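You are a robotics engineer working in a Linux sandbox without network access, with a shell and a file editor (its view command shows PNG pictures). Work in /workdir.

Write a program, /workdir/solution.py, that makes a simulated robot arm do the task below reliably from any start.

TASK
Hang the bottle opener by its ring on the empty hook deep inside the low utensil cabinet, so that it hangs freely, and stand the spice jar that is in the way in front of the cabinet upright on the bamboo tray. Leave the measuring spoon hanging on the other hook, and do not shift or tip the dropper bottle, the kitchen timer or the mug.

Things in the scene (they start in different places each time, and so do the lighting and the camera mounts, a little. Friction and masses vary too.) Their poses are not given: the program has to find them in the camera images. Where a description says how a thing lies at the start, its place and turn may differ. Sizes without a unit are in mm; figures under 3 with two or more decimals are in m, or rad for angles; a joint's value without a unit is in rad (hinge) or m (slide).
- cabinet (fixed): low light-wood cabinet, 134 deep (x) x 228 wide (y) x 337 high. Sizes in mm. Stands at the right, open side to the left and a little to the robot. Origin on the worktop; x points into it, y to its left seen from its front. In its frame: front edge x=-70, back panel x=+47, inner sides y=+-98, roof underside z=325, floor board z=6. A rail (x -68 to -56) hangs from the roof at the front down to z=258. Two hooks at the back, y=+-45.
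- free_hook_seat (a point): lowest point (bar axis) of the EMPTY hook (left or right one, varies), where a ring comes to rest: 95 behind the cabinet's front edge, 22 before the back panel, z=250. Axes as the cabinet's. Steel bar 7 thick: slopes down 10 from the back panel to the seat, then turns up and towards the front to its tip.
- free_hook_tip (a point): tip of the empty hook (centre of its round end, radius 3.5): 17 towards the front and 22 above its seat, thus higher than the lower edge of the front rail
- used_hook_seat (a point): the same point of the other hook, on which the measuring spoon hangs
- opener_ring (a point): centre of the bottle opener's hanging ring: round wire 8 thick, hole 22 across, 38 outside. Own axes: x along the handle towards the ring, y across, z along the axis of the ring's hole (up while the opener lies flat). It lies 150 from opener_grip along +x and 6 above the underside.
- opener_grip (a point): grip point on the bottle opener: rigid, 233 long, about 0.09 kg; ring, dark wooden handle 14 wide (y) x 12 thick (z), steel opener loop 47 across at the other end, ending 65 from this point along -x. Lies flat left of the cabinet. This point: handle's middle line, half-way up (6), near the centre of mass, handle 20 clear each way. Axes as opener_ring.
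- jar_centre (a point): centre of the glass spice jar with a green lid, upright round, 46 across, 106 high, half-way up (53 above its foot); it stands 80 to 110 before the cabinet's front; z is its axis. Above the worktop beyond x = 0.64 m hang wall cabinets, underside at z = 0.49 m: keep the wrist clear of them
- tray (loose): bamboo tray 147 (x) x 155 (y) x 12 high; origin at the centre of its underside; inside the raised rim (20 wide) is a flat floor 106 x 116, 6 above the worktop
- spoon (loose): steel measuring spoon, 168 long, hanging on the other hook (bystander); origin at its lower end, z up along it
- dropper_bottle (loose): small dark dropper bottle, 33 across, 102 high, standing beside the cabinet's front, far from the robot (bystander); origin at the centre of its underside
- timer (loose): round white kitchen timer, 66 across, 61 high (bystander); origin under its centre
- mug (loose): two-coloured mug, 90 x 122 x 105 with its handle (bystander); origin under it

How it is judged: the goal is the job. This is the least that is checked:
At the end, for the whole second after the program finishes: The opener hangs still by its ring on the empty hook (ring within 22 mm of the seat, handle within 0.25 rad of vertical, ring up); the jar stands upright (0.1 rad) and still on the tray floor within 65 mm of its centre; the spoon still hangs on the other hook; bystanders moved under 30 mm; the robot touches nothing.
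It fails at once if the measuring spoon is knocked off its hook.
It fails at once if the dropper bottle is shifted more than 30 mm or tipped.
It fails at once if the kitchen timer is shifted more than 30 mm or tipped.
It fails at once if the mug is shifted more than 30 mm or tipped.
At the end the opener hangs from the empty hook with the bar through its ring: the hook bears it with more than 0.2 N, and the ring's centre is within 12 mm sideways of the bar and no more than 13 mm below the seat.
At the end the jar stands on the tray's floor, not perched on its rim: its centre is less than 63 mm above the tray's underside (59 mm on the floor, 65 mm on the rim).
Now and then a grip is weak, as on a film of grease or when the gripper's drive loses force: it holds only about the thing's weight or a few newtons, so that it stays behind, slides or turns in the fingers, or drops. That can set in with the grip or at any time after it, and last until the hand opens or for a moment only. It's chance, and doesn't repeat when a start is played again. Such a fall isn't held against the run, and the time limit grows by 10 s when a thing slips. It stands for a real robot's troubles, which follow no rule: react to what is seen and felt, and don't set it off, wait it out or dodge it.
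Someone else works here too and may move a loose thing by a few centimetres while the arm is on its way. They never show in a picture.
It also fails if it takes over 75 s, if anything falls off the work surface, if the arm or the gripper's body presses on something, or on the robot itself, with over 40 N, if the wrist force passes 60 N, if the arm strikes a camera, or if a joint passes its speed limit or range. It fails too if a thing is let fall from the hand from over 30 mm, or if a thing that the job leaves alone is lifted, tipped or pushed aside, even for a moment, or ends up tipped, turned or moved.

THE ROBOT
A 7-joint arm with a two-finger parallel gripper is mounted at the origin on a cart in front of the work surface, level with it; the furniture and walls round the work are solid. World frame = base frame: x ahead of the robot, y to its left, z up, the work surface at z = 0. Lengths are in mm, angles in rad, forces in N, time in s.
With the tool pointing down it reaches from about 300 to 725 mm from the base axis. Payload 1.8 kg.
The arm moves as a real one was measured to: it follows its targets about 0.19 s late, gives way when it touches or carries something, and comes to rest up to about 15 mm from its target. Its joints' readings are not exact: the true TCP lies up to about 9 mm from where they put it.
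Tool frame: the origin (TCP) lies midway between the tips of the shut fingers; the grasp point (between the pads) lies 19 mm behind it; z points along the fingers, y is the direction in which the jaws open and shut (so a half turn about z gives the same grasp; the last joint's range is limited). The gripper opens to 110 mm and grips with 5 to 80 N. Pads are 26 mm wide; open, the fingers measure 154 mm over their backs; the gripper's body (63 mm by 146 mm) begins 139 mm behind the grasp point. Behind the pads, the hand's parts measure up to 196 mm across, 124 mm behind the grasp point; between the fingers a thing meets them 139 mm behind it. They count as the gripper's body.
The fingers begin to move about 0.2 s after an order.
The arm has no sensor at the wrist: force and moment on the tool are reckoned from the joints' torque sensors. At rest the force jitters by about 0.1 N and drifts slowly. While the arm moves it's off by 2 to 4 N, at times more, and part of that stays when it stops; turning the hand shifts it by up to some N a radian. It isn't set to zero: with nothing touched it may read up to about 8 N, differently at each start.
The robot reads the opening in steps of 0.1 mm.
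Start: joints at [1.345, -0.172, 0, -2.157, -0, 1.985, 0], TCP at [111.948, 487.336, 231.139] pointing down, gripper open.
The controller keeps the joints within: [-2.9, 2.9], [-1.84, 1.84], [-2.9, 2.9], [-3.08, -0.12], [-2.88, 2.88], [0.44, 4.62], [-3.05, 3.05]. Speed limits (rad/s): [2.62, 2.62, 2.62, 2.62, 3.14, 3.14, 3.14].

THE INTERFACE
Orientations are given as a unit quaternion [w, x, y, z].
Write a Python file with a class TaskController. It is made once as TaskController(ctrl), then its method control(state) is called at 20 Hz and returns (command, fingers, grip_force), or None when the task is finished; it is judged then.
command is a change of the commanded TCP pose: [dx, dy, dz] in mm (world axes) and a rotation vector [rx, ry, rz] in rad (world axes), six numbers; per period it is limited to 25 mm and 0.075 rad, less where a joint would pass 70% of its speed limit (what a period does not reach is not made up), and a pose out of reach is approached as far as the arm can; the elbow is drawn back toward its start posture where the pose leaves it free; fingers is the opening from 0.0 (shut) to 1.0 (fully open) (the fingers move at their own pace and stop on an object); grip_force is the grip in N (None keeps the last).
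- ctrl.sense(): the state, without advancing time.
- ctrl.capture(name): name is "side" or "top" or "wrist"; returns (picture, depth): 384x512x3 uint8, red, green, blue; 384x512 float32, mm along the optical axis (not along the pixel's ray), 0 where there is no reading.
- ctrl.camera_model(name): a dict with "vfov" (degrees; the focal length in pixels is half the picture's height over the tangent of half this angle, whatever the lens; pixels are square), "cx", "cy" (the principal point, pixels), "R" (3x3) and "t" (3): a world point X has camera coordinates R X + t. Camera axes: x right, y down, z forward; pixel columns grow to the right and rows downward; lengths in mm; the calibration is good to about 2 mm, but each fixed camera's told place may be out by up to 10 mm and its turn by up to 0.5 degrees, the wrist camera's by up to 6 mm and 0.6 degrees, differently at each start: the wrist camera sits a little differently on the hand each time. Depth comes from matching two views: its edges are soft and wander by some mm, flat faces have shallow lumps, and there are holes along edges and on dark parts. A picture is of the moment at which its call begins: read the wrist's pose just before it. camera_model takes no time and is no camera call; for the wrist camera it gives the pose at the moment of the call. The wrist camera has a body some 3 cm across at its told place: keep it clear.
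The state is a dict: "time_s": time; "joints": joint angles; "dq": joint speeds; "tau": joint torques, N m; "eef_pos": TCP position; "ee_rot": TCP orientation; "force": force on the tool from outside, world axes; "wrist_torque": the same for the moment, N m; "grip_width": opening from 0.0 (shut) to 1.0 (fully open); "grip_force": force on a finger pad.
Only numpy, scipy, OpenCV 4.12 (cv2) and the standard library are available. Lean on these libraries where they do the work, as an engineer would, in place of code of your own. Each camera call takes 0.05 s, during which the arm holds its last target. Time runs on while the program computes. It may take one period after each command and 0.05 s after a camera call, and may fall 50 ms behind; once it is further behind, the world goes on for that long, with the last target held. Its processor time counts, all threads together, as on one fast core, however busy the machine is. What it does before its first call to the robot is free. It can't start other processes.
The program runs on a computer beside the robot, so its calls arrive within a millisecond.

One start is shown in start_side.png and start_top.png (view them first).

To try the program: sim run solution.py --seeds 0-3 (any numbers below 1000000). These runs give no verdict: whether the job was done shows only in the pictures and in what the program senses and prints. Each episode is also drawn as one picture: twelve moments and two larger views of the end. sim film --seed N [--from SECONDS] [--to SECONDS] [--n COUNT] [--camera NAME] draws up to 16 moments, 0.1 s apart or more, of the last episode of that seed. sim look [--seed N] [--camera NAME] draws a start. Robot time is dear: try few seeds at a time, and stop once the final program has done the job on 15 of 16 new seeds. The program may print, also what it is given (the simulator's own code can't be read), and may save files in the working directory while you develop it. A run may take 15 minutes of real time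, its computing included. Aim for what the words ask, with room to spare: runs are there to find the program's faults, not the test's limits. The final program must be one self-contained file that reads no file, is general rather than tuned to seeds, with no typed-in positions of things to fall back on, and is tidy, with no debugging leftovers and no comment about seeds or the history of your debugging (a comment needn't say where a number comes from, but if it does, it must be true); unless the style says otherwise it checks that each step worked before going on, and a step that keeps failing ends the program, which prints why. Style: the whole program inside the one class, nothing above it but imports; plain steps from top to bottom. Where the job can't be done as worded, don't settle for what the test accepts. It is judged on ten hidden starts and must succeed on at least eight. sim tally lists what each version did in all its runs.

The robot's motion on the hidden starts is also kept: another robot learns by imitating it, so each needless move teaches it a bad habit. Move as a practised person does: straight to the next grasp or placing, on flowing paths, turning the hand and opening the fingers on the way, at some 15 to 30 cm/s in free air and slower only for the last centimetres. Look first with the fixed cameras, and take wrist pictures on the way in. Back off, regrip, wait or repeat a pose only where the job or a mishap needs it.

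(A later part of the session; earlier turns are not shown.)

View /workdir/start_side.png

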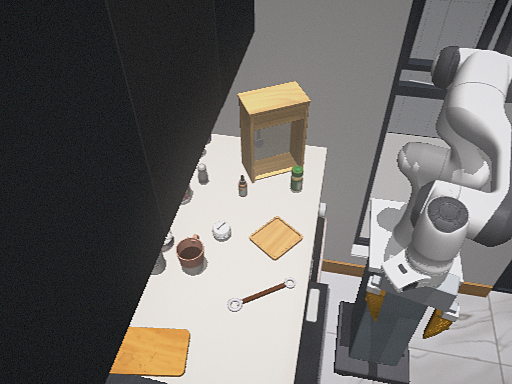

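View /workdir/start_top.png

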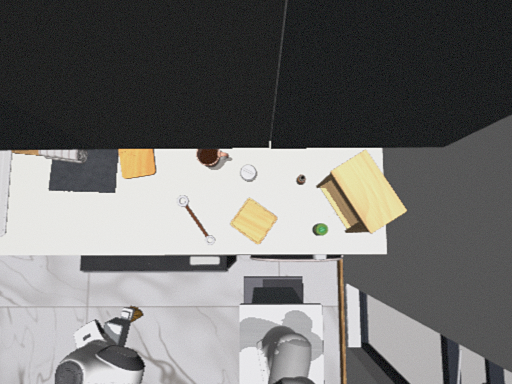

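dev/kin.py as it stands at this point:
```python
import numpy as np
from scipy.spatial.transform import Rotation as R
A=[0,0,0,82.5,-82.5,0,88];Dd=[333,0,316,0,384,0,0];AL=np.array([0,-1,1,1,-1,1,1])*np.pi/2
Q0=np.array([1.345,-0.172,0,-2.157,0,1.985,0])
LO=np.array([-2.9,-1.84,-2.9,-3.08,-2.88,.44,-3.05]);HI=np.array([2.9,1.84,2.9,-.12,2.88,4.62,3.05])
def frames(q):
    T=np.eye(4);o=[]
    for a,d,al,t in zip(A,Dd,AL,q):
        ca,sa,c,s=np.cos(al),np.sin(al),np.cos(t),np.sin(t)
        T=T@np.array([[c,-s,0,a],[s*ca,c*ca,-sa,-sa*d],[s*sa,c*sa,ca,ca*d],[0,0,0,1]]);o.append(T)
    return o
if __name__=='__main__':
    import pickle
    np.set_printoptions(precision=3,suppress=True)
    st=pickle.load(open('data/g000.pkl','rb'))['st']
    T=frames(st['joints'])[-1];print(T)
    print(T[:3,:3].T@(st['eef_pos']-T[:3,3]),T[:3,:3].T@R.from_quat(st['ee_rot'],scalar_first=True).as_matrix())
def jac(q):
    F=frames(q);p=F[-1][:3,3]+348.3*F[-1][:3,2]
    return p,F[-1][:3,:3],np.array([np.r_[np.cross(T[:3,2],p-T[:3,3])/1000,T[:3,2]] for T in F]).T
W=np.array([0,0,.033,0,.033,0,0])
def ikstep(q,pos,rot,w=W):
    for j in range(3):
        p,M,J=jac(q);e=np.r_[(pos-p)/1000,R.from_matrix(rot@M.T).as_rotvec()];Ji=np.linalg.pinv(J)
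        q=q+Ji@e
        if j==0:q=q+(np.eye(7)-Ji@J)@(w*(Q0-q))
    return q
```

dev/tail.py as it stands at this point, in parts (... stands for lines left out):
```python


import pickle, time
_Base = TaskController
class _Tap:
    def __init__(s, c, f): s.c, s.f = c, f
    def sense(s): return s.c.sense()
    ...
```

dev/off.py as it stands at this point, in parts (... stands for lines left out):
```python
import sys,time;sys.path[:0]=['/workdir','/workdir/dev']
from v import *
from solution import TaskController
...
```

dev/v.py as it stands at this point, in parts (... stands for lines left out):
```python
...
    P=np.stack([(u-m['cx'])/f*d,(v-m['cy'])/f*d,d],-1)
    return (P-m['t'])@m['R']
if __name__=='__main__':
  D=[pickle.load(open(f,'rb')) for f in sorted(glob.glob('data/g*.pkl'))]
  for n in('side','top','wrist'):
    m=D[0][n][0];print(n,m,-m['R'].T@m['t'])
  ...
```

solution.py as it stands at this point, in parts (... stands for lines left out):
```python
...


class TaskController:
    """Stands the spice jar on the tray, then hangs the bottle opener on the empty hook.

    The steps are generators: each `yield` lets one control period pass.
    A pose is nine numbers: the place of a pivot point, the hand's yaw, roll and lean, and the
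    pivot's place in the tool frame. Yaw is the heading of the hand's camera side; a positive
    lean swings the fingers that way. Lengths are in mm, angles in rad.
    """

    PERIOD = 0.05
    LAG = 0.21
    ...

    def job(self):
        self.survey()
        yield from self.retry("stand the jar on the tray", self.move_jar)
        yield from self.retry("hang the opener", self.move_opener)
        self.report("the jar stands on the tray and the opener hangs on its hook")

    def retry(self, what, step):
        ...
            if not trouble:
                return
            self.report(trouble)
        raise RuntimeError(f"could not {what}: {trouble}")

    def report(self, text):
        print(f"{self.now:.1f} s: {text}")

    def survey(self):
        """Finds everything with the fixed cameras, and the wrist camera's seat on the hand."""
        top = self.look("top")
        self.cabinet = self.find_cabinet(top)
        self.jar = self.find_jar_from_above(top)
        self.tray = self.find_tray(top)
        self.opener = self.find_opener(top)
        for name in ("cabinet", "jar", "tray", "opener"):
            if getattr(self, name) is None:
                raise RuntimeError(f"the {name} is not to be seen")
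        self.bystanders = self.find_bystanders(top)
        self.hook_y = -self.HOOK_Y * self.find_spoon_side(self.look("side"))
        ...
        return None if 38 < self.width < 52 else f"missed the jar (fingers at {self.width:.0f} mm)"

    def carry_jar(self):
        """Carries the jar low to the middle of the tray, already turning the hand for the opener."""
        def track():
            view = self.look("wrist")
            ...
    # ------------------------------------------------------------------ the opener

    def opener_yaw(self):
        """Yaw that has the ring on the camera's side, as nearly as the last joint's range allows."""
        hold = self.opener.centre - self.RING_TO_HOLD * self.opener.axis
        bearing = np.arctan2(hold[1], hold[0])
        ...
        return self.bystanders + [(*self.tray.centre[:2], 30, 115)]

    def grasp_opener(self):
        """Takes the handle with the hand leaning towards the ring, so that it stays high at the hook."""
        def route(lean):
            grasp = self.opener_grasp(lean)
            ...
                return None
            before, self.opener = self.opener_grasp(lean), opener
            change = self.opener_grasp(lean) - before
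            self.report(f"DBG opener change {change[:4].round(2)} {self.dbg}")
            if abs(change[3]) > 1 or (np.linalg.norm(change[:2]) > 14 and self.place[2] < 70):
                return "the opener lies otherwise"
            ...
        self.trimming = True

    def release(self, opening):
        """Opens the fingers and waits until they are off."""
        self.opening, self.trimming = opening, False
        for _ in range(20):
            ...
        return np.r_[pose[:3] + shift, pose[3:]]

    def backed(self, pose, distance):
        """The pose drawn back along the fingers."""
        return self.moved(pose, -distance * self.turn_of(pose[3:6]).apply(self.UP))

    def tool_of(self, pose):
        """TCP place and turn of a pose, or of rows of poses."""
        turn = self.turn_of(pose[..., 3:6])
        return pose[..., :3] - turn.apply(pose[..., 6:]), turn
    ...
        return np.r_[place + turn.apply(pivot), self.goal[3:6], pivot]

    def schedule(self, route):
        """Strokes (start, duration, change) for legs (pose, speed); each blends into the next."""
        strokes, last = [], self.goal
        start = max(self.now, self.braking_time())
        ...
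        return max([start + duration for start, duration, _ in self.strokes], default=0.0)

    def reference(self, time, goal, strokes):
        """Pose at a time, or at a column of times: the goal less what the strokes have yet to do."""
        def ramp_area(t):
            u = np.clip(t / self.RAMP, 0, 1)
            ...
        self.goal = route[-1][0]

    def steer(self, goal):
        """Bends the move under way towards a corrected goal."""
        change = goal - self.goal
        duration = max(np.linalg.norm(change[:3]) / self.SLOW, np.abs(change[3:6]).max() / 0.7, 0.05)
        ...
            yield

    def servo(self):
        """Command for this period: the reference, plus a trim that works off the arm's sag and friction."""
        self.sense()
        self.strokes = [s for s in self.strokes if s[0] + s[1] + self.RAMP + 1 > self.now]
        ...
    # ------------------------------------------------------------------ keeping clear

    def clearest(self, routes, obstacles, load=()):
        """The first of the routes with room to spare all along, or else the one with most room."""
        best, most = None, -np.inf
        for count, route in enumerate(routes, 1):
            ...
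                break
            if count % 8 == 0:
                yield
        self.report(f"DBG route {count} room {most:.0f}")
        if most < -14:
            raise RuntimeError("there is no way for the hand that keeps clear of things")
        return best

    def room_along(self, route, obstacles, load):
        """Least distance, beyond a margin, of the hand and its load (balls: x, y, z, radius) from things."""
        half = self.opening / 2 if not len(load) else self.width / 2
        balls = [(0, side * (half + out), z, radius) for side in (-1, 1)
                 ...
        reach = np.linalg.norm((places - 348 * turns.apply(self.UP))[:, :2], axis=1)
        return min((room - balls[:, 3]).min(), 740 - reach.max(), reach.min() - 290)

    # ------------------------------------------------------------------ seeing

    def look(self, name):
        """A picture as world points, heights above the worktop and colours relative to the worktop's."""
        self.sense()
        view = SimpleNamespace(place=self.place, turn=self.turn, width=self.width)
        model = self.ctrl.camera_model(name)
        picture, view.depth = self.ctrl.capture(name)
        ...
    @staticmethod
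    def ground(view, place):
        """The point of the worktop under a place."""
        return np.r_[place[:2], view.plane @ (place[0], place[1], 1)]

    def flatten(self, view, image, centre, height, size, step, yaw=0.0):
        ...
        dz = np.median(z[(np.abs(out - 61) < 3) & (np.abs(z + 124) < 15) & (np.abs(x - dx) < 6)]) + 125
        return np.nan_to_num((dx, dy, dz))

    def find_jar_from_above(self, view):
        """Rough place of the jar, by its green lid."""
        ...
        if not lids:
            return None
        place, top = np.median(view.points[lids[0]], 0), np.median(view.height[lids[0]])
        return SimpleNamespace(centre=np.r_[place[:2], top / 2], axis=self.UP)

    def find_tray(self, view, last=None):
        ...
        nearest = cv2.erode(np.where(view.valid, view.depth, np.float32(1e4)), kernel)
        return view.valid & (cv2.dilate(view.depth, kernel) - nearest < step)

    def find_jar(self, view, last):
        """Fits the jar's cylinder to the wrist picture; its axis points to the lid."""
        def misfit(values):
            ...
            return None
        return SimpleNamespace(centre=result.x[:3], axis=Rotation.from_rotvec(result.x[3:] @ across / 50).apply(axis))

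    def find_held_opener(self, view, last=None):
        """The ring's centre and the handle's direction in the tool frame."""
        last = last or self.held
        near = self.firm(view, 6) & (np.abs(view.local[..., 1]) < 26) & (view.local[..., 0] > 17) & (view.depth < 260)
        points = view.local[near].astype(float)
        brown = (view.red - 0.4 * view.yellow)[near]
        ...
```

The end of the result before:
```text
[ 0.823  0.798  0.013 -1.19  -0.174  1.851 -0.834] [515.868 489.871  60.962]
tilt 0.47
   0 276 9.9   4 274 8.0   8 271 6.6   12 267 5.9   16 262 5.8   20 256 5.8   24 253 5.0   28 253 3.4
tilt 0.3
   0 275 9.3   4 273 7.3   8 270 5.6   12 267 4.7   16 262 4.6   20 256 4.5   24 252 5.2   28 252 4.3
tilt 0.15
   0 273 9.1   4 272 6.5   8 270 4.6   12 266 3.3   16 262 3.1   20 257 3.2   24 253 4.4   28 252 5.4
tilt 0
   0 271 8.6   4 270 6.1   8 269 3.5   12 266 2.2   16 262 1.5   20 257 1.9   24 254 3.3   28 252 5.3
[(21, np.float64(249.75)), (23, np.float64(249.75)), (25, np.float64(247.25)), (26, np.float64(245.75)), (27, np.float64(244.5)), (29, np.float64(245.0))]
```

```bash
cd /workdir; cat > solution.py <<'E'
from collections import deque
from itertools import product
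from types import SimpleNamespace

import cv2
import numpy as np
from scipy.optimize import least_squares
from scipy.spatial.transform import Rotation


class TaskController:
    """Stands the spice jar on the tray, then hangs the bottle opener on the empty hook.

    The steps are generators: each `yield` lets one control period pass. A step returns nothing
    if it worked, and otherwise a few words on the trouble.
    A pose is nine numbers: the place of a pivot point, the hand's yaw, roll and lean, and the
    pivot's place in the tool frame. Yaw is the heading of the hand's camera side; a positive
    lean swings the fingers that way. Lengths are in mm, angles in rad.
    """

    PERIOD = 0.05
    LAG = 0.21
    RAMP = 0.45
    FAST, SLOW, CREEP = 270.0, 140.0, 45.0
    TRIES = 5
    UP = np.array([0.0, 0.0, 1.0])

    JAR_RADIUS, JAR_HALF = 23.0, 53.0
    JAR_CARRY_HEIGHT = 36.0
    TRAY_FLOOR = 6.0
    RING_TO_HOLD = 120.0
    RING_TO_END = 215.0
    HOOK_Y = 45.0
    # The ring's centre in the cabinet's frame (x, z) on its way onto the hook.
    IN_FRONT, PAST_RAIL, BEFORE_TIP = (-150, 226), (-32, 226), (-13, 283)
    OVER_TIP, DOWN_THE_BAR, OVER_SEAT, AT_REST = (10, 269), (20, 257), (26.5, 252), (27.3, 244.3)
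    # Cabinet faces: axis, side it faces, place, and the box of the part of it that is fitted.
    FACES = (
        (0, -1, 47, (-90, -88, 16), (90, 88, 235)),
        (0, -1, -68, (-105, -88, 268), (90, 88, 315)),
        (1, -1, 98, (-55, -130, 16), (37, 130, 245)),
        (1, 1, -98, (-55, -130, 16), (37, 130, 245)),
        (2, 1, 6, (-55, -88, -30), (37, 88, 40)),
        (2, 1, 0, (-250, -200, -30), (-85, 200, 30)),
    )
    # The cabinet as solid boxes: two sides, back, roof, rail.
    BOXES = np.array([
        [(-70, 98, 0), (64, 114, 337)], [(-70, -114, 0), (64, -98, 337)],
        [(47, -114, 0), (64, 114, 337)], [(-70, -114, 325), (64, 114, 337)],
        [(-68, -98, 258), (-56, 98, 325)]], float)

    def __init__(self, ctrl):
        self.ctrl = ctrl
        self.log_table = np.log(np.arange(256, dtype=np.float32) + 4)
        self.rays = {}
        self.mount_error = np.zeros(3)
        self.opening, self.grip = 110.0, 40.0
        self.sense()
        self.sent_place, self.sent_turn = self.place, self.turn
        self.goal = np.r_[self.place, self.angles_of(self.turn), 0, 0, 0]
        self.strokes = []
        self.trail = deque([np.r_[self.now, self.goal]], maxlen=10)
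        self.trim = np.zeros(6)
        self.trimming = True
        self.last_look = 0.0
        self.steps = self.job()

    def control(self, state):
        self.sense()
        try:
            next(self.steps)
        except StopIteration:
            return None
        except RuntimeError as reason:
            self.report(f"giving up: {reason}")
            return None
        return self.servo(), self.opening / 110, self.grip

    # ------------------------------------------------------------------ the job

    def job(self):
        self.survey()
        yield from self.retry("stand the jar on the tray", self.move_jar, self.seek_jar)
        yield from self.retry("hang the opener", self.move_opener, self.seek_opener)
        self.report("the jar stands on the tray and the opener hangs on its hook")

    def move_jar(self):
        return (yield from self.grasp_jar()) or (yield from self.carry_jar()) or (yield from self.leave_jar())

    def move_opener(self):
        trouble = yield from self.grasp_opener()
        if trouble:
            return trouble
        trouble = yield from self.bring_opener()
        if not trouble:
            trouble = yield from self.thread_ring()
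        if trouble:
            yield from self.lay_opener_down()
            return trouble
        return (yield from self.leave_opener())

    def retry(self, what, attempt, recover):
        """Repeats an attempt until it reports no trouble."""
        for left in reversed(range(self.TRIES)):
            trouble = yield from attempt()
            if not trouble:
                return
            if not left:
                raise RuntimeError(f"could not {what}: {trouble}")
            self.report(trouble)
            yield from recover()

    def report(self, text):
        print(f"{self.now:.1f} s: {text}")

    def survey(self):
        """Finds everything with the fixed cameras, and the wrist camera's seat on the hand."""
        top = self.look("top")
        self.cabinet = self.find_cabinet(top)
        self.jar = self.spot_jar(top)
        self.tray = self.find_tray(top)
        self.opener = self.find_opener(top)
        for name in ("cabinet", "jar", "tray", "opener"):
            if getattr(self, name) is None:
                raise RuntimeError(f"the {name} is not to be seen")
        self.bystanders = self.find_bystanders(top)
        self.hook_y = -self.HOOK_Y * self.find_spoon_side(self.look("side"))
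        self.mount_error = self.find_mount_error(self.look("wrist"))

    # ------------------------------------------------------------------ the jar

    def jar_grasps(self):
        """Grasp poses, the best first: from above, leaning away from the cabinet, if the jar stands;
        slanting over the lid, so that it can be stood up, if it lies."""
        if self.jar.axis[2] > 0.7:
            outward = self.cabinet.turn.as_euler("ZXY")[0] + np.pi
            yaw = outward if self.place[2] > 200 else self.goal[3]
            ways = product((-0.12, -0.28), (yaw, outward, outward + 0.3, outward + 0.6, outward - 0.3))
            return [self.pose(self.jar.centre + 20 * self.jar.axis, yaw, lean, (0, 0, -25)) for lean, yaw in ways]
        bearing = self.bearing(self.jar.centre)
        ways = [(self.wrapped(self.bearing(side * self.jar.axis), bearing), -side * slant)
                for slant in (0.75, 0.5, 1.0, 0.3) for side in (1, -1)]
        return [self.pose(self.jar.centre + 8 * self.jar.axis, yaw, lean, (0, 0, -14))
                for yaw, lean in ways if abs(yaw - bearing) < 2.4]

    def grasp_jar(self):
        def route(grasp):
            if self.between_fingers(self.jar) and self.jar.axis[2] > 0.7:
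                return [(grasp, self.SLOW)]
            hover = self.backed(grasp, 105)
            return self.way_to(hover) + [(grasp, self.SLOW)]

        def track():
            jar = self.find_jar(self.look("wrist")) if self.look_due() else None
            if jar is not None:
                shift, self.jar = jar.centre - self.jar.centre, jar
                self.steer(self.moved(self.goal, shift))
                if np.linalg.norm(jar.centre - planned) > 30 or (descending and np.linalg.norm(shift) > 14):
                    return "the jar is not where it was"

        self.opening, planned, descending = 84, self.jar.centre, False
        *approach, (grasp, _) = yield from self.clearest(map(route, self.jar_grasps()), self.bystanders)
        if approach:
            self.launch(*approach)
            yield from self.follow(-0.4)
            trouble = yield from self.follow(0, track)
            if trouble:
                return trouble
        self.launch((self.moved(grasp, self.jar.centre - planned), self.SLOW))
        yield from self.follow(0.25 - self.strokes[-1][1], track)
        descending = True
        trouble = (yield from self.follow(0.1, track)) or (yield from self.follow(self.RAMP))
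        if trouble:
            self.halt()
            return trouble
        return (yield from self.close(40, 2 * self.JAR_RADIUS, "jar"))

    def upright(self, place, yaw):
        """Pose that has the held jar upright with its foot at a place."""
        centre, axis = self.held.centre, self.held.axis
        return self.pose(place, yaw, np.arctan2(axis[0], -axis[2]), centre - self.JAR_HALF * axis)

    def carry_jar(self):
        """Carries the jar low to the middle of the tray, already turning the hand for the opener."""
        def track():
            if self.width < 30:
                return "the jar has dropped"
            if not self.look_due():
                return None
            view = self.look("wrist")
            jar = self.find_jar(view)
            if jar is not None:
                held, self.jar = self.to_hand(jar, view), jar
                self.report(f"DBG jar {held.centre.round(1)} {held.axis.round(2)} {self.pinch:.0f}")
                if np.linalg.norm(held.centre - grasped.centre) > 12 or held.axis @ grasped.axis < np.cos(0.3):
                    return "the jar has slipped"
                if np.linalg.norm(held.centre - self.held.centre) > 2.5:
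                    self.held = held
                    self.steer(self.upright(self.goal[:3], self.goal[3]))
            tray = self.find_tray(view, self.tray)
            if tray is not None:
                shift, self.tray = tray.centre - self.tray.centre, tray
                if on_the_way:
                    self.steer(self.moved(self.goal, shift))

        def route(yaw, height):
            over_tray = self.upright(self.tray.centre + self.JAR_CARRY_HEIGHT * self.UP, yaw)
            if not height:
                return [(over_tray, 240)]
            return [(self.moved(pose, height * self.UP), 240) for pose in (self.goal, over_tray)] + [(over_tray, 240)]

        view = self.look("wrist")
        self.jar = self.find_jar(view) or self.jar
        self.held = grasped = self.to_hand(self.jar, view)
        foot = self.jar.centre - self.JAR_HALF * self.jar.axis
        lifted = self.upright(self.ground(view, foot) + self.JAR_CARRY_HEIGHT * self.UP, self.goal[3])
        self.launch((lifted, self.SLOW))
        on_the_way = False
        trouble = yield from self.follow(0.35, track)

        if not trouble:
            most = 0.3 + 1.3 * np.linalg.norm(self.tray.centre - foot) / 240
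            turn = np.clip(self.opener_yaw() - self.goal[3], -most, most)
            yaws = [self.goal[3] + share * turn for share in (1, 0.6, 0.3, 0)]
            yaws += [self.bearing(self.tray.centre) + side for side in (0, 1.2, -1.2, 2.2, -2.2)]
            load = [(*(self.held.centre + along * self.held.axis), 25) for along in (-32, 0, 32)]
            routes = (route(yaw, height) for height in (0, 90) for yaw in yaws)
            self.launch(*(yield from self.clearest(routes, self.bystanders, load)))
            on_the_way = True
            trouble = yield from self.follow(0.15, track)
        if not trouble:
            self.launch((self.upright(self.tray.centre + (self.TRAY_FLOOR - 1) * self.UP, self.goal[3]), 80))
            trouble = (yield from self.follow(0.1, track)) or (yield from self.follow(self.RAMP + 0.05))
        if trouble:
            yield from self.set_jar_down()
        return trouble

    def set_jar_down(self):
        """After a slip: stands the jar where it is, if it is still in the hand, and lets go."""
        self.halt()
        yield from self.wait(0.3)
        view = self.look("wrist")
        jar = self.find_jar(view)
        if self.width > 30 and jar is not None:
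            self.held = self.to_hand(jar, view)
            foot = jar.centre - self.JAR_HALF * jar.axis
            on_tray = np.linalg.norm((foot - self.tray.centre)[:2]) < 90
            self.launch((self.upright(self.ground(view, foot) + (8 if on_tray else 1) * self.UP, self.goal[3]), 80))
            yield from self.follow(self.RAMP + 0.05)
        yield from self.release(84)

    def leave_jar(self):
        yield from self.release(76)
        self.launch((self.moved(self.backed(self.goal, 60), 38 * self.UP), self.FAST))
        yield from self.follow(0)
        view = self.look("wrist")
        self.jar = self.find_jar(view) or self.jar
        self.tray = self.find_tray(view, self.tray) or self.tray
        offset = self.jar.centre - self.tray.centre
        self.report(f"DBG placed {offset.round(1)} {self.jar.axis.round(2)}")
        if np.linalg.norm(offset[:2]) > 27 or abs(offset[2] - 59) > 5 or self.jar.axis[2] < np.cos(0.1):
            return "the jar does not stand on the tray's floor"

    def seek_jar(self):
        """Finds the jar again, once it is at rest."""
        for step_back in (False, True):
            if step_back:
                yield from self.step_back()
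            last = None
            for _ in range(12):
                jar = self.find_jar(self.look("wrist"))
                if jar is None and step_back:
                    jar = self.spot_jar(self.look("top")) or self.spot_jar(self.look("side"))
                if jar is None:
                    break
                if last is not None and np.linalg.norm(jar.centre - last.centre) < 2.5:
                    self.jar = jar
                    return
                last = jar
                yield from self.wait(0.15)
        raise RuntimeError("the jar is lost")

    # ------------------------------------------------------------------ the opener

    def opener_hold(self):
        return self.opener.centre - self.RING_TO_HOLD * self.opener.axis

    def opener_yaw(self):
        """Yaw that has the ring on the camera's side, as nearly as the last joint's range allows."""
        bearing = self.bearing(self.opener_hold())
        return np.clip(self.wrapped(self.bearing(self.opener.axis), bearing - 0.04), bearing - 2.92, bearing + 2.85)

    def opener_grasp(self, lean):
        """Pose on the handle with the fingertips' lower corners down on the worktop."""
        return self.pose(self.opener_hold() + (13 * np.sin(-lean) - 6.5) * self.UP, self.opener_yaw(), lean)

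    def obstacles(self):
        return self.bystanders + [(*self.jar.centre[:2], 25, self.jar.centre[2] + self.JAR_HALF - 8)]

    def grasp_opener(self):
        """Takes the handle with the hand leaning towards the ring, so that it stays high at the hook."""
        def route(lean, height, early, inward):
            grasp = self.opener_grasp(lean)
            hover = self.moved(grasp, (-inward, 0, height))
            hover[5] *= early
            if self.between_fingers(SimpleNamespace(centre=self.opener_hold())) and abs(grasp[3] - self.goal[3]) < 0.2:
                return [(grasp, self.SLOW)]
            return self.way_to(hover) + [(grasp, self.SLOW)]

        def track():
            opener = self.find_opener(self.look("wrist"), self.opener) if self.look_due() else None
            if opener is not None:
                before, self.opener = self.opener_grasp(lean), opener
                change = self.opener_grasp(lean) - before
                self.report(f"DBG opener change {change[:4].round(2)} {self.dbg}")
                if abs(change[3]) > 0.7 or (descending and np.linalg.norm(change[:2]) > 16):
                    return "the opener is not where it was"
                self.steer(self.goal + change)

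        self.opening, descending = 50, False
        ways = product((-0.28, -0.18, -0.08), (90, 140), (1, 0), (0, 45))
        *approach, (grasp, _) = yield from self.clearest((route(*way) for way in ways), self.obstacles())
        lean, trouble = grasp[5], None
        if approach:
            self.launch(*approach)
            yield from self.follow(-0.6)
            trouble = yield from self.follow(0, track)
            if not trouble:
                self.launch((self.moved(self.opener_grasp(lean), 14 * self.UP), 160))
                yield from self.follow(0.3 - self.strokes[-1][1], track)
                descending = True
                trouble = yield from self.follow(0.1, track)
        if trouble:
            self.halt()
            return trouble
        self.launch((self.opener_grasp(lean), self.CREEP))
        yield from self.follow(self.RAMP + 0.1)
        return (yield from self.close(60, 14, "opener"))

    def ring_pose(self, place, tilt, swing=0.0):
        """Pose with the ring at (x, z) of the cabinet's frame, in line with the empty hook, and the
        handle tilted from upright, ring first; `swing` turns it about the vertical."""
        normal = np.cross(self.held.axis, (0, 1, 0))
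        normal /= np.linalg.norm(normal)
        in_hand = Rotation.from_matrix(np.c_[normal, np.cross(self.held.axis, normal), self.held.axis])
        turn = self.cabinet.turn * Rotation.from_euler("ZY", (swing, tilt)) * in_hand.inv()
        place = self.cabinet.place + self.cabinet.turn.apply((place[0], self.hook_y, place[1]))
        return np.r_[place, self.angles_of(turn), self.held.centre]

    def held_slant(self):
        """How far the held opener's ring end is raised from square to the fingers."""
        return np.arctan2(-self.held.axis[2], self.held.axis[0])

    def ring_now(self):
        """The held ring's centre in the cabinet's frame, sideways from the empty hook."""
        return self.in_cabinet(self.place + self.turn.apply(self.held.centre)) - (0, self.hook_y, 0)

    def track_opener(self, aim=None):
        """Watches the opener in the hand and the cabinet, and keeps the ring headed for its aim."""
        if self.width < 6:
            return "the opener has dropped"
        if not self.look_due():
            return None
        view = self.look("wrist")
        held = self.find_held_opener(view)
        if held is not None:
            self.held = held
            self.report(f"DBG ring {held.centre.round(1)} {held.axis.round(3)} {held.ring_seen} {self.pinch:.0f}")
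        if not -0.15 < self.held_slant() < 0.62 or not 80 < np.linalg.norm(self.held.centre) < 150:
            return "the opener has slipped in the fingers"
        if self.in_cabinet(view.eye)[0] > -560 and self.angles_of(view.turn)[2] > 0.3:
            self.cabinet = self.fit_cabinet(view) or self.cabinet
            self.report(f"DBG tip {(self.cabinet.place + self.cabinet.turn.apply((8, self.hook_y, 272))).round(1)} {self.dbg} at {self.ring_now().round(1)}")
        if aim:
            self.steer(self.ring_pose(*aim))

    def bring_opener(self):
        """Lifts the opener, turns it ring up, and takes the ring under the rail to just before the hook's tip."""
        def route(swing, tilt, lift, inward, early):
            front = self.ring_pose(self.IN_FRONT, tilt, swing)
            raised = self.moved(self.goal, (-inward, 0.6 * inward, lift))
            raised[3] += early * (front[3] - raised[3])
            raised[5] *= 1 - early
            return [(raised, self.FAST), (front, self.FAST),
                    (self.ring_pose(self.PAST_RAIL, (tilt + self.tilt) / 2, swing / 2), 170),
                    (self.ring_pose(self.BEFORE_TIP, self.tilt, swing / 4), 110)]

        view = self.look("wrist")
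        self.held = self.to_hand(self.opener, view)
        self.held = self.find_held_opener(view) or self.held
        self.tilt = 0.47
        self.launch((self.moved(self.goal, 40 * self.UP), 200))
        load = [(*(self.held.centre - back * self.held.axis), radius)
                for back, radius in ((0, 17), (45, 8), (80, 8), (150, 8), (193, 22))]
        ways = sorted(product((0, 0.2, 0.4), (0.6, 0.85, 1.05), (50, 110, 170), (0, 70), (0, 0.6)),
                      key=lambda way: np.dot(way, (5, 2, 0.012, 0.015, 2)))
        legs = yield from self.clearest((route(*way) for way in ways), self.obstacles(), load)
        swing = self.wrapped(legs[1][0][3] - self.ring_pose(self.IN_FRONT, 0.6)[3])
        tilt = 0.6 + self.ring_pose(self.IN_FRONT, 0.6)[5] - legs[1][0][5]
        self.swing = swing / 4

        self.launch(*legs[:2])
        trouble = yield from self.follow(0, lambda: self.track_opener((self.IN_FRONT, tilt, swing)))
        self.tilt = min(self.tilt, 0.87 - self.held_slant())
        for aim, speed in (((self.PAST_RAIL, (tilt + self.tilt) / 2, swing / 2), 170),
                           ((self.BEFORE_TIP, self.tilt, self.swing), 110)):
            trouble = trouble or (yield from self.guide_ring(aim, speed, 0.05))
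        return trouble

    def guide_ring(self, aim, speed, after):
        self.launch((self.ring_pose(*aim), speed))
        return (yield from self.follow(after, lambda: self.track_opener(aim)))

    def thread_ring(self):
        """Passes the ring over the tip and down the bar, rights the handle, and lowers it onto the seat."""
        def feel():
            if np.linalg.norm(self.force - free) > 9:
                return "the ring has met the hook"

        def borne():
            return self.force[2] - free[2] > 4 and "borne"

        aim = (self.BEFORE_TIP, self.tilt, self.swing)
        for _ in range(25):
            trouble = self.track_opener(aim)
            if trouble:
                return trouble
            miss = self.ring_now() - (self.BEFORE_TIP[0], 0, self.BEFORE_TIP[1])
            if np.hypot(miss[1], miss @ (np.sin(self.tilt), 0, np.cos(self.tilt))) < 2.5:
                break
            yield
        free = self.force
        self.launch((self.ring_pose(self.OVER_TIP, self.tilt, self.swing), self.CREEP),
                    (self.ring_pose(self.DOWN_THE_BAR, 0.85 * self.tilt, self.swing), self.CREEP),
                    (self.ring_pose(self.OVER_SEAT, max(0, 0.17 - self.held_slant())), self.CREEP))
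        trouble = yield from self.follow(0.35, feel)
        if trouble:
            return trouble
        free = self.force
        lowest = (self.AT_REST[0], self.AT_REST[1] - 9)
        self.launch((self.ring_pose(lowest, max(0, 0.17 - self.held_slant())), 30))
        felt = yield from self.follow(self.RAMP + 0.4, borne)
        self.yield_to_contact()
        view = self.look("wrist")
        self.held = self.find_held_opener(view) or self.held
        self.cabinet = self.fit_cabinet(view) or self.cabinet
        miss = self.ring_now() - (self.AT_REST[0], 0, self.AT_REST[1])
        self.report(f"DBG seat {felt} {miss.round(1)} {self.held} {self.dbg}")
        if np.linalg.norm(miss) > 7 or (not felt and miss[2] < -4):
            return "the ring is not on the hook"

    def leave_opener(self):
        """Lets go, draws the fingers straight out, and sees that the opener hangs."""
        yield from self.release(29)
        self.launch((self.backed(self.goal, 110), 170))
        yield from self.follow()
        for _ in range(12):
            self.look("wrist")
            yield

    def lay_opener_down(self):
        self.halt()
        if self.width < 6:
            return
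        raise RuntimeError("dev: lay down")
        yield

    def seek_opener(self):
        """Finds the opener again."""
        self.opening = 50
        yield from self.wait(0.3)
        opener = self.find_opener(self.look("wrist"), self.opener)
        if opener is None:
            yield from self.step_back()
            opener = self.find_opener(self.look("wrist")) or self.find_opener(self.look("top"))
        if opener is None:
            raise RuntimeError("the opener is lost")
        self.opener = opener

    # ------------------------------------------------------------------ the hand

    def close(self, force, size, name):
        """Shuts the fingers on a thing of a given size and checks the grip."""
        self.opening, self.grip, self.trimming = 0, force, False
        yield from self.wait(0.3)
        for _ in range(20):
            width = self.width
            yield
            if abs(self.width - width) < 0.3:
                break
        self.trimming = True
        if not size - 8 < self.width < size + 5:
            return f"missed the {name}: the fingers stand {self.width:.0f} mm apart"
        if self.pinch < force / 3:
            yield from self.release(size + 16)
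            return f"the grip on the {name} is weak"

    def release(self, opening):
        """Opens the fingers and waits until they are off."""
        self.opening, self.trimming = opening, False
        for _ in range(20):
            if self.width > opening - 6:
                break
            yield
        self.trimming = True

    def between_fingers(self, thing):
        x, y, z = self.turn.inv().apply(thing.centre - self.place)
        return abs(x) < 35 and abs(y) < 14 and z < 50

    def way_to(self, pose):
        """Legs to a pose; a hand that is down among the things rises first."""
        low = self.tool_of(self.goal)[0][2]
        if low > 125 or np.linalg.norm((self.tool_of(pose)[0] - self.place)[:2]) < 45:
            return [(pose, self.FAST)]
        return [(self.moved(self.goal, (140 - low) * self.UP), self.FAST), (pose, self.FAST)]

    def step_back(self):
        """Takes the hand up and towards the robot, for a view of the worktop."""
        side = max(self.place[1], self.cabinet.place[1] + 280)
        poses = (self.pose((x, side, 220), yaw, lean) for yaw, lean in ((0, 0.15), (self.goal[3], 0)) for x in (390, 450))
        self.launch(*(yield from self.clearest(map(self.way_to, poses), self.bystanders)))
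        yield from self.follow(self.RAMP)

    @staticmethod
    def to_hand(thing, view):
        to_tool = view.turn.inv()
        return SimpleNamespace(centre=to_tool.apply(thing.centre - view.place), axis=to_tool.apply(thing.axis))

    # ------------------------------------------------------------------ motion

    def sense(self):
        state = self.ctrl.sense()
        self.now = state["time_s"]
        self.place = np.array(state["eef_pos"])
        self.turn = Rotation.from_quat(state["ee_rot"], scalar_first=True)
        self.force = np.array(state["force"])
        self.width = 110 * state["grip_width"]
        self.pinch = state["grip_force"]

    @staticmethod
    def turn_of(angles):
        return Rotation.from_euler("ZXY", np.multiply(angles, (1, 1, -1))) * Rotation.from_euler("x", np.pi)

    @staticmethod
    def angles_of(turn):
        return (turn * Rotation.from_euler("x", np.pi)).as_euler("ZXY") * (1, 1, -1)

    @staticmethod
    def heading(yaw):
        return np.array([np.cos(yaw), np.sin(yaw), 0.0])

    @staticmethod
    def bearing(vector):
        return np.arctan2(vector[1], vector[0])

    @staticmethod
    def wrapped(angle, about=0.0):
        return about + (angle - about + np.pi) % (2 * np.pi) - np.pi

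    @staticmethod
    def pose(place, yaw, lean, pivot=(0, 0, 0)):
        return np.r_[place, yaw, 0, lean, pivot]

    @staticmethod
    def moved(pose, shift):
        return np.r_[pose[:3] + shift, pose[3:]]

    def backed(self, pose, distance):
        """The pose drawn back along the fingers."""
        return self.moved(pose, -distance * self.turn_of(pose[3:6]).apply(self.UP))

    def tool_of(self, pose):
        """TCP place and turn of a pose, or of rows of poses."""
        turn = self.turn_of(pose[..., 3:6])
        return pose[..., :3] - turn.apply(pose[..., 6:]), turn

    def schedule(self, route):
        """Strokes (start, duration, change) for legs (pose, speed); each blends into the next."""
        poses = np.array([self.goal] + [pose for pose, _ in route])
        ways = np.linalg.norm(np.diff(self.tool_of(poses)[0], axis=0), axis=1)
        strokes, start = [], max(self.now, self.braking_time())
        for change, way, (_, speed) in zip(np.diff(poses, axis=0), ways, route):
            duration = max(way / speed, abs(change[3]) / 1.3, np.abs(change[4:6]).max() / 0.7, 0.2)
            strokes.append((start, duration, change))
            start += duration
        return strokes

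    def braking_time(self):
        """When the last stroke begins to brake; small corrections do not count."""
        return max([start + duration for start, duration, _ in self.strokes if duration > 0.1], default=0.0)

    def reference(self, time, goal, strokes):
        """Pose at a time, or at a column of times: the goal less what the strokes have yet to do."""
        def ramp_area(t):
            u = np.clip(t / self.RAMP, 0, 1)
            return self.RAMP * (u ** 3 - u ** 4 / 2) + np.maximum(t - self.RAMP, 0)

        pose = goal + 0 * time
        for start, duration, change in strokes:
            done = (ramp_area(time - start) - ramp_area(time - start - duration)) / duration
            pose = pose - (1 - done) * change
        return pose

    def launch(self, *route):
        self.strokes += self.schedule(route)
        self.goal = route[-1][0]

    def steer(self, goal):
        """Bends the move under way towards a corrected goal."""
        change = goal - self.goal
        duration = max(np.linalg.norm(change[:3]) / self.SLOW, np.abs(change[3:6]).max() / 0.7, 0.02)
        self.strokes.append((self.now, duration, change))
        self.goal = goal

    def halt(self):
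        self.goal = self.reference(self.now, self.goal, self.strokes)
        self.strokes = []

    def yield_to_contact(self):
        """Stops where the hand is."""
        self.halt()
        self.goal = self.moved(self.goal, self.place - self.tool_of(self.goal)[0])

    def follow(self, after=RAMP + LAG, watch=None):
        """Goes on until `after` the last stroke begins to brake, or until the watcher has news."""
        while self.now < self.braking_time() + after - 1e-6:
            news = watch and watch()
            if news:
                return news
            yield

    def wait(self, seconds):
        end = self.now + seconds
        while self.now < end - 1e-6:
            yield

    def servo(self):
        """Command for this period: the reference, plus a trim that works off the arm's sag and friction."""
        self.sense()
        self.strokes = [stroke for stroke in self.strokes if stroke[0] + stroke[1] + 2 > self.now]
        target = self.reference(self.now + self.PERIOD, self.goal, self.strokes)
        self.trail.append(np.r_[self.now + self.PERIOD, target])
        times, *columns = np.transpose(self.trail)
        expected = [np.interp(self.now - self.LAG, times, column) for column in columns]
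        places, turns = self.tool_of(np.array([expected, target]))
        error = np.r_[places[0] - self.place, (turns[0] * self.turn.inv()).as_rotvec()]
        limit = np.repeat((18, 0.05), 3)
        if self.trimming:
            pace = np.linalg.norm(places[1] - places[0]) + 150 * (turns[1] * turns[0].inv()).magnitude()
            self.trim = np.clip(self.trim + 0.15 / (1 + (pace / 25) ** 2) * error, -limit, limit)
        push = self.trim + np.clip(0.5 * error, -limit / 2, limit / 2)
        shift = places[1] + push[:3] - self.sent_place
        twist = (Rotation.from_rotvec(push[3:]) * turns[1] * self.sent_turn.inv()).as_rotvec()
        shift *= 24 / max(np.linalg.norm(shift), 24)
        twist *= 0.074 / max(np.linalg.norm(twist), 0.074)
        self.sent_place = self.sent_place + shift
        self.sent_turn = Rotation.from_rotvec(twist) * self.sent_turn
        return np.r_[shift, twist]

    # ------------------------------------------------------------------ keeping clear

    def clearest(self, routes, obstacles, load=()):
        """The first of the routes with room to spare all along, or else the one with most room."""
        best, most = None, -np.inf
        for count, route in enumerate(routes, 1):
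            room = self.room_along(route, obstacles, load)
            if room > most:
                best, most = route, room
            if room >= 0:
                break
            if count % 12 == 0:
                yield
        self.report(f"DBG route {count} room {most:.0f}")
        if most < -14:
            raise RuntimeError("there is no way for the hand that keeps clear of things")
        return best

    def room_along(self, route, obstacles, load):
        """Least distance, beyond a margin, of the hand and its load (balls: x, y, z, radius) from things."""
        half = (self.width if load else self.opening) / 2
        fingers = [(0, side * (half + out), z, radius) for side in (-1, 1)
                   for out, z, radius in ((2, -12, 13), (9, -50, 16), (16, -90, 20), (21, -130, 23))]
        body = [(0, y, z, 38) for y in (-42, 0, 42) for z in (-185, -230)] + [(70, 10, -232, 34)]
        wrist = [(0, 0, -290, 54), (0, 0, -340, 46), (0, 0, -385, 46)]
        cap = [(*(32 * self.heading(angle)[:2]), -418, 15) for angle in np.arange(6)]
        balls = np.array([*fingers, *body, *wrist, *cap, *load], float)

        strokes = self.schedule(route)
        times = np.linspace(strokes[0][0], strokes[-1][0] + strokes[-1][1], 36)[:, None] + self.RAMP
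        places, turns = self.tool_of(self.reference(times, route[-1][0], self.strokes + strokes))
        points = places[:, None] + balls[:, :3] @ turns.as_matrix().transpose(0, 2, 1)

        wall_cabinets = np.maximum(640 - points[..., 0], 490 - points[..., 2]) - 20
        inside = self.in_cabinet(points)[..., None, :]
        outside = np.maximum(np.maximum(self.BOXES[:, 0] - inside, inside - self.BOXES[:, 1]), 0)
        room = np.minimum(wall_cabinets, np.linalg.norm(outside, axis=-1).min(-1) - 8)
        for x, y, radius, top in obstacles:
            beside = np.hypot(points[..., 0] - x, points[..., 1] - y) - radius
            room = np.minimum(room, np.hypot(np.maximum(beside, 0), np.maximum(points[..., 2] - top, 0)) - 22)
        wrists = places - 348 * turns.apply(self.UP)
        reach = np.linalg.norm(wrists[:, :2], axis=1)
        stretch = np.hypot(reach - 88, wrists[:, 2] - 333)
        return min((room - balls[:, 3]).min(), (690 - stretch.max()) / 2, (reach.min() - 300) / 2)

E
python3 - <<'E'
old=open('/workdir/dev/dev.py').read()
see=old[old.index('    # ------------------------------------------------------------------ seeing'):old.index('\n\nimport pickle, time')]
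see=see.replace('''    def look(self, name):''','''    def look_due(self):
        return self.now > self.last_look + 0.28

    def look(self, name):''')
see=see.replace('''        view = SimpleNamespace(place''','''        self.last_look = self.now
        view = SimpleNamespace(place''')
see=see.replace('''        return np.r_[place[:2], view.plane @ (place[0], place[1], 1)]''','''        return np.r_[place[:2], view.plane @ (place[0], place[1], 1) if view.near else 0]''')
see=see.replace('find_jar_from_above','spot_jar').replace('np.r_[place[:2], top / 2]','np.r_[place[:2], max(top - self.JAR_HALF, self.JAR_RADIUS)]')
see=see.replace('''        last = last or self.held
''','''        last = self.held
''').replace('def find_held_opener(self, view, last=None)','def find_held_opener(self, view)')
a=see.index('    def find_jar(');b=see.index('    def find_held_opener')
see=see[:a]+'''    def find_jar(self, view):
        """Fits the jar's cylinder, standing or lying, to the wrist picture; its axis points to the lid."""
        def misfit(values):
            tilted = axis + values[3:] @ across / 50
            tilted /= np.linalg.norm(tilted)
            offset = points - values[:3]
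            along = offset @ tilted
            radial = np.linalg.norm(offset - np.outer(along, tilted), axis=1) - self.JAR_RADIUS
            return np.r_[np.maximum(radial, np.abs(along) - self.JAR_HALF), 0.2 * values[3:]]

        solid = self.on_worktop(view) & (view.height > 15) & self.firm(view, 6) & ~self.hand_in(view)
        green = solid & (view.red < -0.25)
        patches = self.blobs(green, 150)
        if not patches:
            return None
        lid = view.points[patches[0]].astype(float)
        points = view.points[solid]
        points = points[np.linalg.norm(points - lid.mean(0), axis=1) < 100]
        standing = np.percentile(view.height[patches[0]], 90) > 70
        if standing:
            points = points[np.linalg.norm((points - lid.mean(0))[:, :2], axis=1) < 55]
            axis = self.UP
            centre = lid[lid[:, 2] > np.percentile(lid[:, 2], 90) - 6].mean(0) - self.JAR_HALF * axis
        else:
            axis = np.r_[np.linalg.eigh(np.cov(points[:, :2].T))[1][:, 1], 0]
            axis *= np.sign((lid.mean(0) - points.mean(0)) @ axis)
            centre = points.mean(0) - 15 * self.UP
        points = points[::len(points) // 350 + 1].astype(float)
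        across = np.linalg.svd([axis])[2][1:]
        result = self.fit(misfit, np.r_[centre, 0, 0], 1.5)
        if np.mean(np.abs(result.fun) < 2.5) < 0.7:
            return None
        axis = axis + result.x[3:] @ across / 50
        return SimpleNamespace(centre=result.x[:3], axis=axis / np.linalg.norm(axis))

'''+see[b:]
open('/workdir/solution.py','a').write(see)
E
cat > dev/mock.py <<'E'
# kinematic dry run on the logged layouts: route choice, clearances and joint ranges
import sys;sys.path[:0]=['/workdir','/workdir/dev']
from off import *
from kin import *
from types import SimpleNamespace as N
class Arm(Fake):
    def __init__(s,d):
        s.d=d;s.t=0;s.p=d['st']['eef_pos'].copy();s.r=R.from_quat(d['st']['ee_rot'],scalar_first=True);s.h=[(s.p,s.r)]*4;s.w=110;s.q=Q0.copy();s.Q=[]
    def sense(s): p,r=s.h[-4];return dict(time_s=s.t,eef_pos=p,ee_rot=r.as_quat(scalar_first=True),force=np.zeros(3),grip_width=s.w/110,grip_force=50)
class Dry(TaskController):
    def survey(s):
        super().survey();s.hook_y=s.HY
        if s.FLIP: s.opener=N(centre=s.opener.centre-191*s.opener.axis,axis=-s.opener.axis)
        s.look=lambda n:(setattr(s,'last_look',s.now),N(place=s.place,turn=s.turn,near=False,eye=s.place))[1]
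        s.find_jar=s.find_tray=s.find_opener=s.find_held_opener=s.fit_cabinet=lambda *a:None
    def leave_jar(s):
        s.jar=N(centre=s.tray.centre+[0,0,59],axis=s.UP);return super().leave_jar()
    def report(s,t):
        if 'route' in t or 'DBG' not in t: s.out.append(t.replace('DBG route','').replace('room',''))
    def thread_ring(s):
        s.launch((s.ring_pose(s.OVER_SEAT,max(0,.17-s.held_slant())),45));yield from s.follow();raise RuntimeError('ok')
def run(a):
    i,f,hy,flip=a;d=pickle.load(open(f,'rb'));A=Arm(d);c=Dry(A);c.HY=hy;c.FLIP=flip;c.out=[]
    while True:
        r=c.control(None)
        if r is None:break
        A.p=A.p+r[0][:3];A.r=R.from_rotvec(r[0][3:])*A.r;A.h.append((A.p,A.r));A.t+=.05
        A.w=max(110*r[1],44 if c.grip==40 else 12);A.q=ikstep(A.q,A.p,A.r.as_matrix());A.Q.append(A.q)
    Q=np.array(A.Q);m=np.minimum(Q-LO,HI-Q).min(0)
    return '%d %d %d %s | j%d %.2f v%.2f t%.1f'%(i,hy,flip,' '.join(c.out).replace('giving up: ','')[:70],m.argmin()+1,m.min(),(abs(np.diff(Q,axis=0))*20/([2.62]*4+[3.14]*3)).max(),A.t)
if __name__=='__main__':
    from multiprocessing import Pool
    F=sorted(glob.glob('data/g*.pkl'))
    print('\n'.join(Pool(4).map(run,[(i,f,hy,fl) for i,f in enumerate(F) for hy,fl in((45,0),(-45,0),(45,1))])))
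E
OMP_NUM_THREADS=1 OPENBLAS_NUM_THREADS=1 python3 dev/mock.py
```

```text
0 45 0  1  49  1  14  1  8  1  7 ok | j4 0.55 v0.49 t17.6
0 -45 0  1  49  1  14  1  8  1  7 ok | j7 0.41 v0.49 t17.6
0 45 1  1  49  1  15  1  21  1  4 ok | j4 0.47 v0.75 t18.6
1 45 0  1  38  1  78  1  21  5  1 ok | j4 0.32 v0.87 t18.1
1 -45 0  1  38  1  78  1  21  1  7 ok | j4 0.17 v0.67 t18.3
1 45 1  1  38  1  42  2  16  6  7 ok | j4 0.49 v0.50 t17.4
2 45 0  1  19  1  64  1  25  10  2 ok | j4 0.30 v0.53 t16.3
2 -45 0  1  19  1  64  1  25  2  2 ok | j4 0.17 v0.46 t16.5
2 45 1  1  19  1  63  2  15  16  3 ok | j7 0.37 v0.48 t17.5
3 45 0  1  25  1  82  2  14  108  -2 ok | j7 0.40 v0.51 t17.7
3 -45 0  1  25  1  82  2  14  16  7 ok | j4 0.29 v0.51 t17.0
3 45 1  1  25  1  57  1  13  29  1 ok | j4 0.13 v0.71 t17.8
4 45 0  1  35  1  22  1  28  1  7 ok | j7 0.37 v0.52 t17.9
4 -45 0  1  35  1  22  1  28  1  7 ok | j4 0.25 v0.52 t17.9
4 45 1  1  35  1  16  1  21  1  7 ok | j4 0.19 v0.74 t18.1
5 45 0  1  36  1  67  1  8  6  7 ok | j4 0.24 v0.79 t20.1
5 -45 0  1  36  1  67  1  8  11  7 ok | j4 0.23 v0.59 t20.2
5 45 1  1  36  1  25  3  9  6  7 ok | j4 0.49 v0.63 t17.9
6 45 0  1  8  1  23  1  2  108  -8 ok | j7 0.63 v0.46 t17.6
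6 -45 0  1  8  1  23  1  2  108  -8 ok | j7 0.46 v0.46 t17.1
6 45 1  1  8  1  40  1  20  108  -8 ok | j7 0.63 v0.44 t16.9
7 45 0  1  37  1  39  1  26  20  4 ok | j7 0.59 v0.48 t17.5
7 -45 0  1  37  1  39  1  26  1  7 ok | j7 0.44 v0.48 t17.5
7 45 1  1  37  1  49  1  20  20  4 ok | j4 0.27 v0.86 t18.9
8 45 0  1  31  1  53  1  12  19  7 ok | j4 0.30 v0.51 t18.0
8 -45 0  1  31  1  53  1  12  108  -14 ok | j4 0.07 v0.48 t18.6
8 45 1  1  31  1  56  1  3  3  3 ok | j7 0.32 v0.49 t16.7
9 45 0  1  44  1  41  2  9  6  7 ok | j4 0.52 v0.51 t17.6
9 -45 0  1  44  1  41  2  9  1  1 ok | j7 0.40 v0.51 t17.5
9 45 1  1  44  1  67  1  19  1  7 ok | j4 0.34 v0.84 t19.0
10 45 0  1  18  1  39  1  29  1  7 ok | j7 0.34 v0.51 t18.0
10 -45 0  1  18  1  39  1  29  1  2 ok | j4 0.15 v0.51 t18.0
10 45 1  1  18  1  45  1  25  2  7 ok | j4 0.25 v0.61 t18.7
11 45 0  1  34  1  72  1  13  1  7 ok | j4 0.20 v0.70 t19.7
11 -45 0  1  34  1  72  1  13  2  5 ok | j4 0.19 v0.54 t19.7
11 45 1  1  34  1  53  1  5  1  7 ok | j4 0.46 v0.47 t17.7
12 45 0  1  45  1  25  2  18  5  7 ok | j4 0.50 v0.76 t18.3
12 -45 0  1  45  1  25  2  18  1  7 ok | j7 0.39 v0.68 t18.5
12 45 1  1  45  1  61  1  26  51  7 ok | j7 0.22 v0.54 t18.6
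13 45 0  1  53  1  35  2  7  6  7 ok | j7 0.52 v0.47 t18.1
13 -45 0  1  53  1  35  2  7  1  1 ok | j7 0.39 v0.47 t18.0
13 45 1  1  53  1  43  1  20  1  1 ok | j4 0.31 v0.80 t19.6
14 45 0  1  35  1  36  1  12  1  7 ok | j4 0.31 v0.73 t17.4
14 -45 0  1  35  1  36  1  12  2  7 ok | j4 0.24 v0.52 t17.5
14 45 1  1  35  1  43  1  22  1  7 ok | j7 0.41 v0.50 t17.3
15 45 0  1  47  1  47  1  16  83  2 ok | j7 0.46 v0.50 t17.6
15 -45 0  1  47  1  47  1  16  1  1 ok | j7 0.35 v0.50 t17.1
15 45 1  1  47  1  66  1  31  20  6 ok | j4 0.16 v0.72 t16.8
16 45 0  1  17  1  17  1  13  1  7 ok | j4 0.38 v0.51 t17.4
16 -45 0  1  17  1  17  1  13  1  7 ok | j7 0.33 v0.51 t17.4
16 45 1  1  17  1  61  1  12  1  5 ok | j4 0.14 v0.69 t18.8
17 45 0  1  33  1  2  1  14  1  7 ok | j4 0.46 v0.50 t17.6
17 -45 0  1  33  1  2  1  14  1  7 ok | j7 0.35 v0.50 t17.6
17 45 1  1  33  1  49  1  15  1  7 ok | j4 0.20 v0.73 t18.8
18 45 0  1  20  1  2  1  9  1  7 ok | j7 0.36 v0.51 t17.2
18 -45 0  1  20  1  2  1  9  1  7 ok | j4 0.19 v0.51 t17.2
18 45 1  1  20  1  42  1  13  2  7 ok | j4 0.23 v0.62 t18.0
19 45 0  1  50  1  82  1  16  108  -1 ok | j7 0.43 v0.48 t17.3
19 -45 0  1  50  1  82  1  16  1  7 ok | j7 0.32 v0.48 t16.8
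19 45 1  1  50  1  84  1  26  108  -1 ok | j7 0.42 v0.43 t16.5
20 45 0  1  34  1  73  1  9  1  7 ok | j4 0.18 v0.69 t18.6
20 -45 0  1  34  1  73  1  9  2  3 ok | j4 0.17 v0.54 t18.6
20 45 1  1  34  1  72  1  8  1  7 ok | j4 0.47 v0.50 t16.6
21 45 0  4  2  1  36  1  24  108  -9 ok | j4 0.41 v0.77 t17.6
21 -45 0  4  2  1  36  1  24  47  7 ok | j4 0.17 v0.60 t17.3
21 45 1  4  2  1  22  1  13  108  -9 ok | j4 0.62 v0.52 t17.6
22 45 0  1  28  1  19  2  1  6  7 ok | j7 0.40 v0.48 t16.6
22 -45 0  1  28  1  19  2  1  6  7 ok | j4 0.25 v0.51 t16.7
22 45 1  1  28  1  68  1  5  9  0 ok | j4 0.15 v0.63 t18.4
23 45 0  1  49  1  34  1  26  1  7 ok | j7 0.56 v0.49 t17.3
23 -45 0  1  49  1  34  1  26  1  7 ok | j7 0.41 v0.49 t17.3
23 45 1  1  49  1  54  1  18  1  7 ok | j4 0.40 v0.79 t17.9
24 45 0  1  20  1  47  1  13  2  4 ok | j4 0.18 v0.60 t18.1
24 -45 0  1  20  1  47  1  13  22  1 ok | j4 0.14 v0.44 t18.0
24 45 1  1  20  3  26  2  19  1  7 ok | j7 0.32 v0.33 t17.8
25 45 0  1  24  1  60  1  5  1  6 ok | j4 0.24 v0.61 t16.0
25 -45 0  1  24  1  60  1  5  4  6 ok | j4 0.21 v0.48 t16.2
25 45 1  1  24  1  52  1  8  12  3 ok | j7 0.29 v0.55 t17.6
26 45 0  1  14  1  47  1  17  1  7 ok | j7 0.34 v0.52 t17.4
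26 -45 0  1  14  1  47  1  17  1  0 ok | j4 0.14 v0.52 t17.4
26 45 1  1  14  1  62  1  19  2  7 ok | j4 0.24 v0.63 t18.2
27 45 0  1  32  1  52  1  3  1  7 ok | j7 0.36 v0.53 t17.8
27 -45 0  1  32  1  52  1  3  1  7 ok | j4 0.26 v0.53 t17.8
27 45 1  1  32  1  57  1  0  6  7 ok | j4 0.20 v0.72 t18.5
28 45 0  1  26  1  70  1  20  1  7 ok | j4 0.27 v0.71 t18.1
28 -45 0  1  26  1  70  1  20  2  7 ok | j4 0.25 v0.56 t18.1
28 45 1  1  26  1  76  1  27  1  7 ok | j4 0.43 v0.50 t17.0
29 45 0  1  17  1  33  1  1  63  0 ok | j7 0.63 v0.48 t16.0
29 -45 0  1  17  1  33  1  1  108  -2 ok | j7 0.47 v0.48 t16.5
29 45 1  1  17  1  49  5  22  20  7 ok | j4 0.38 v0.83 t17.3
30 45 0  1  42  1  34  2  9  31  5 ok | j7 0.44 v0.53 t17.1
30 -45 0  1  42  1  34  2  9  1  7 ok | j7 0.33 v0.53 t17.3
30 45 1  1  42  1  38  1  9  20  7 ok | j4 0.24 v0.75 t15.4
31 45 0  1  10  1  58  1  9  2  7 ok | j4 0.27 v0.59 t18.6
31 -45 0  1  10  1  58  1  9  4  7 ok | j4 0.25 v0.45 t18.7
31 45 1  1  10  1  18  1  9  1  7 ok | j4 0.34 v0.52 t17.3
```

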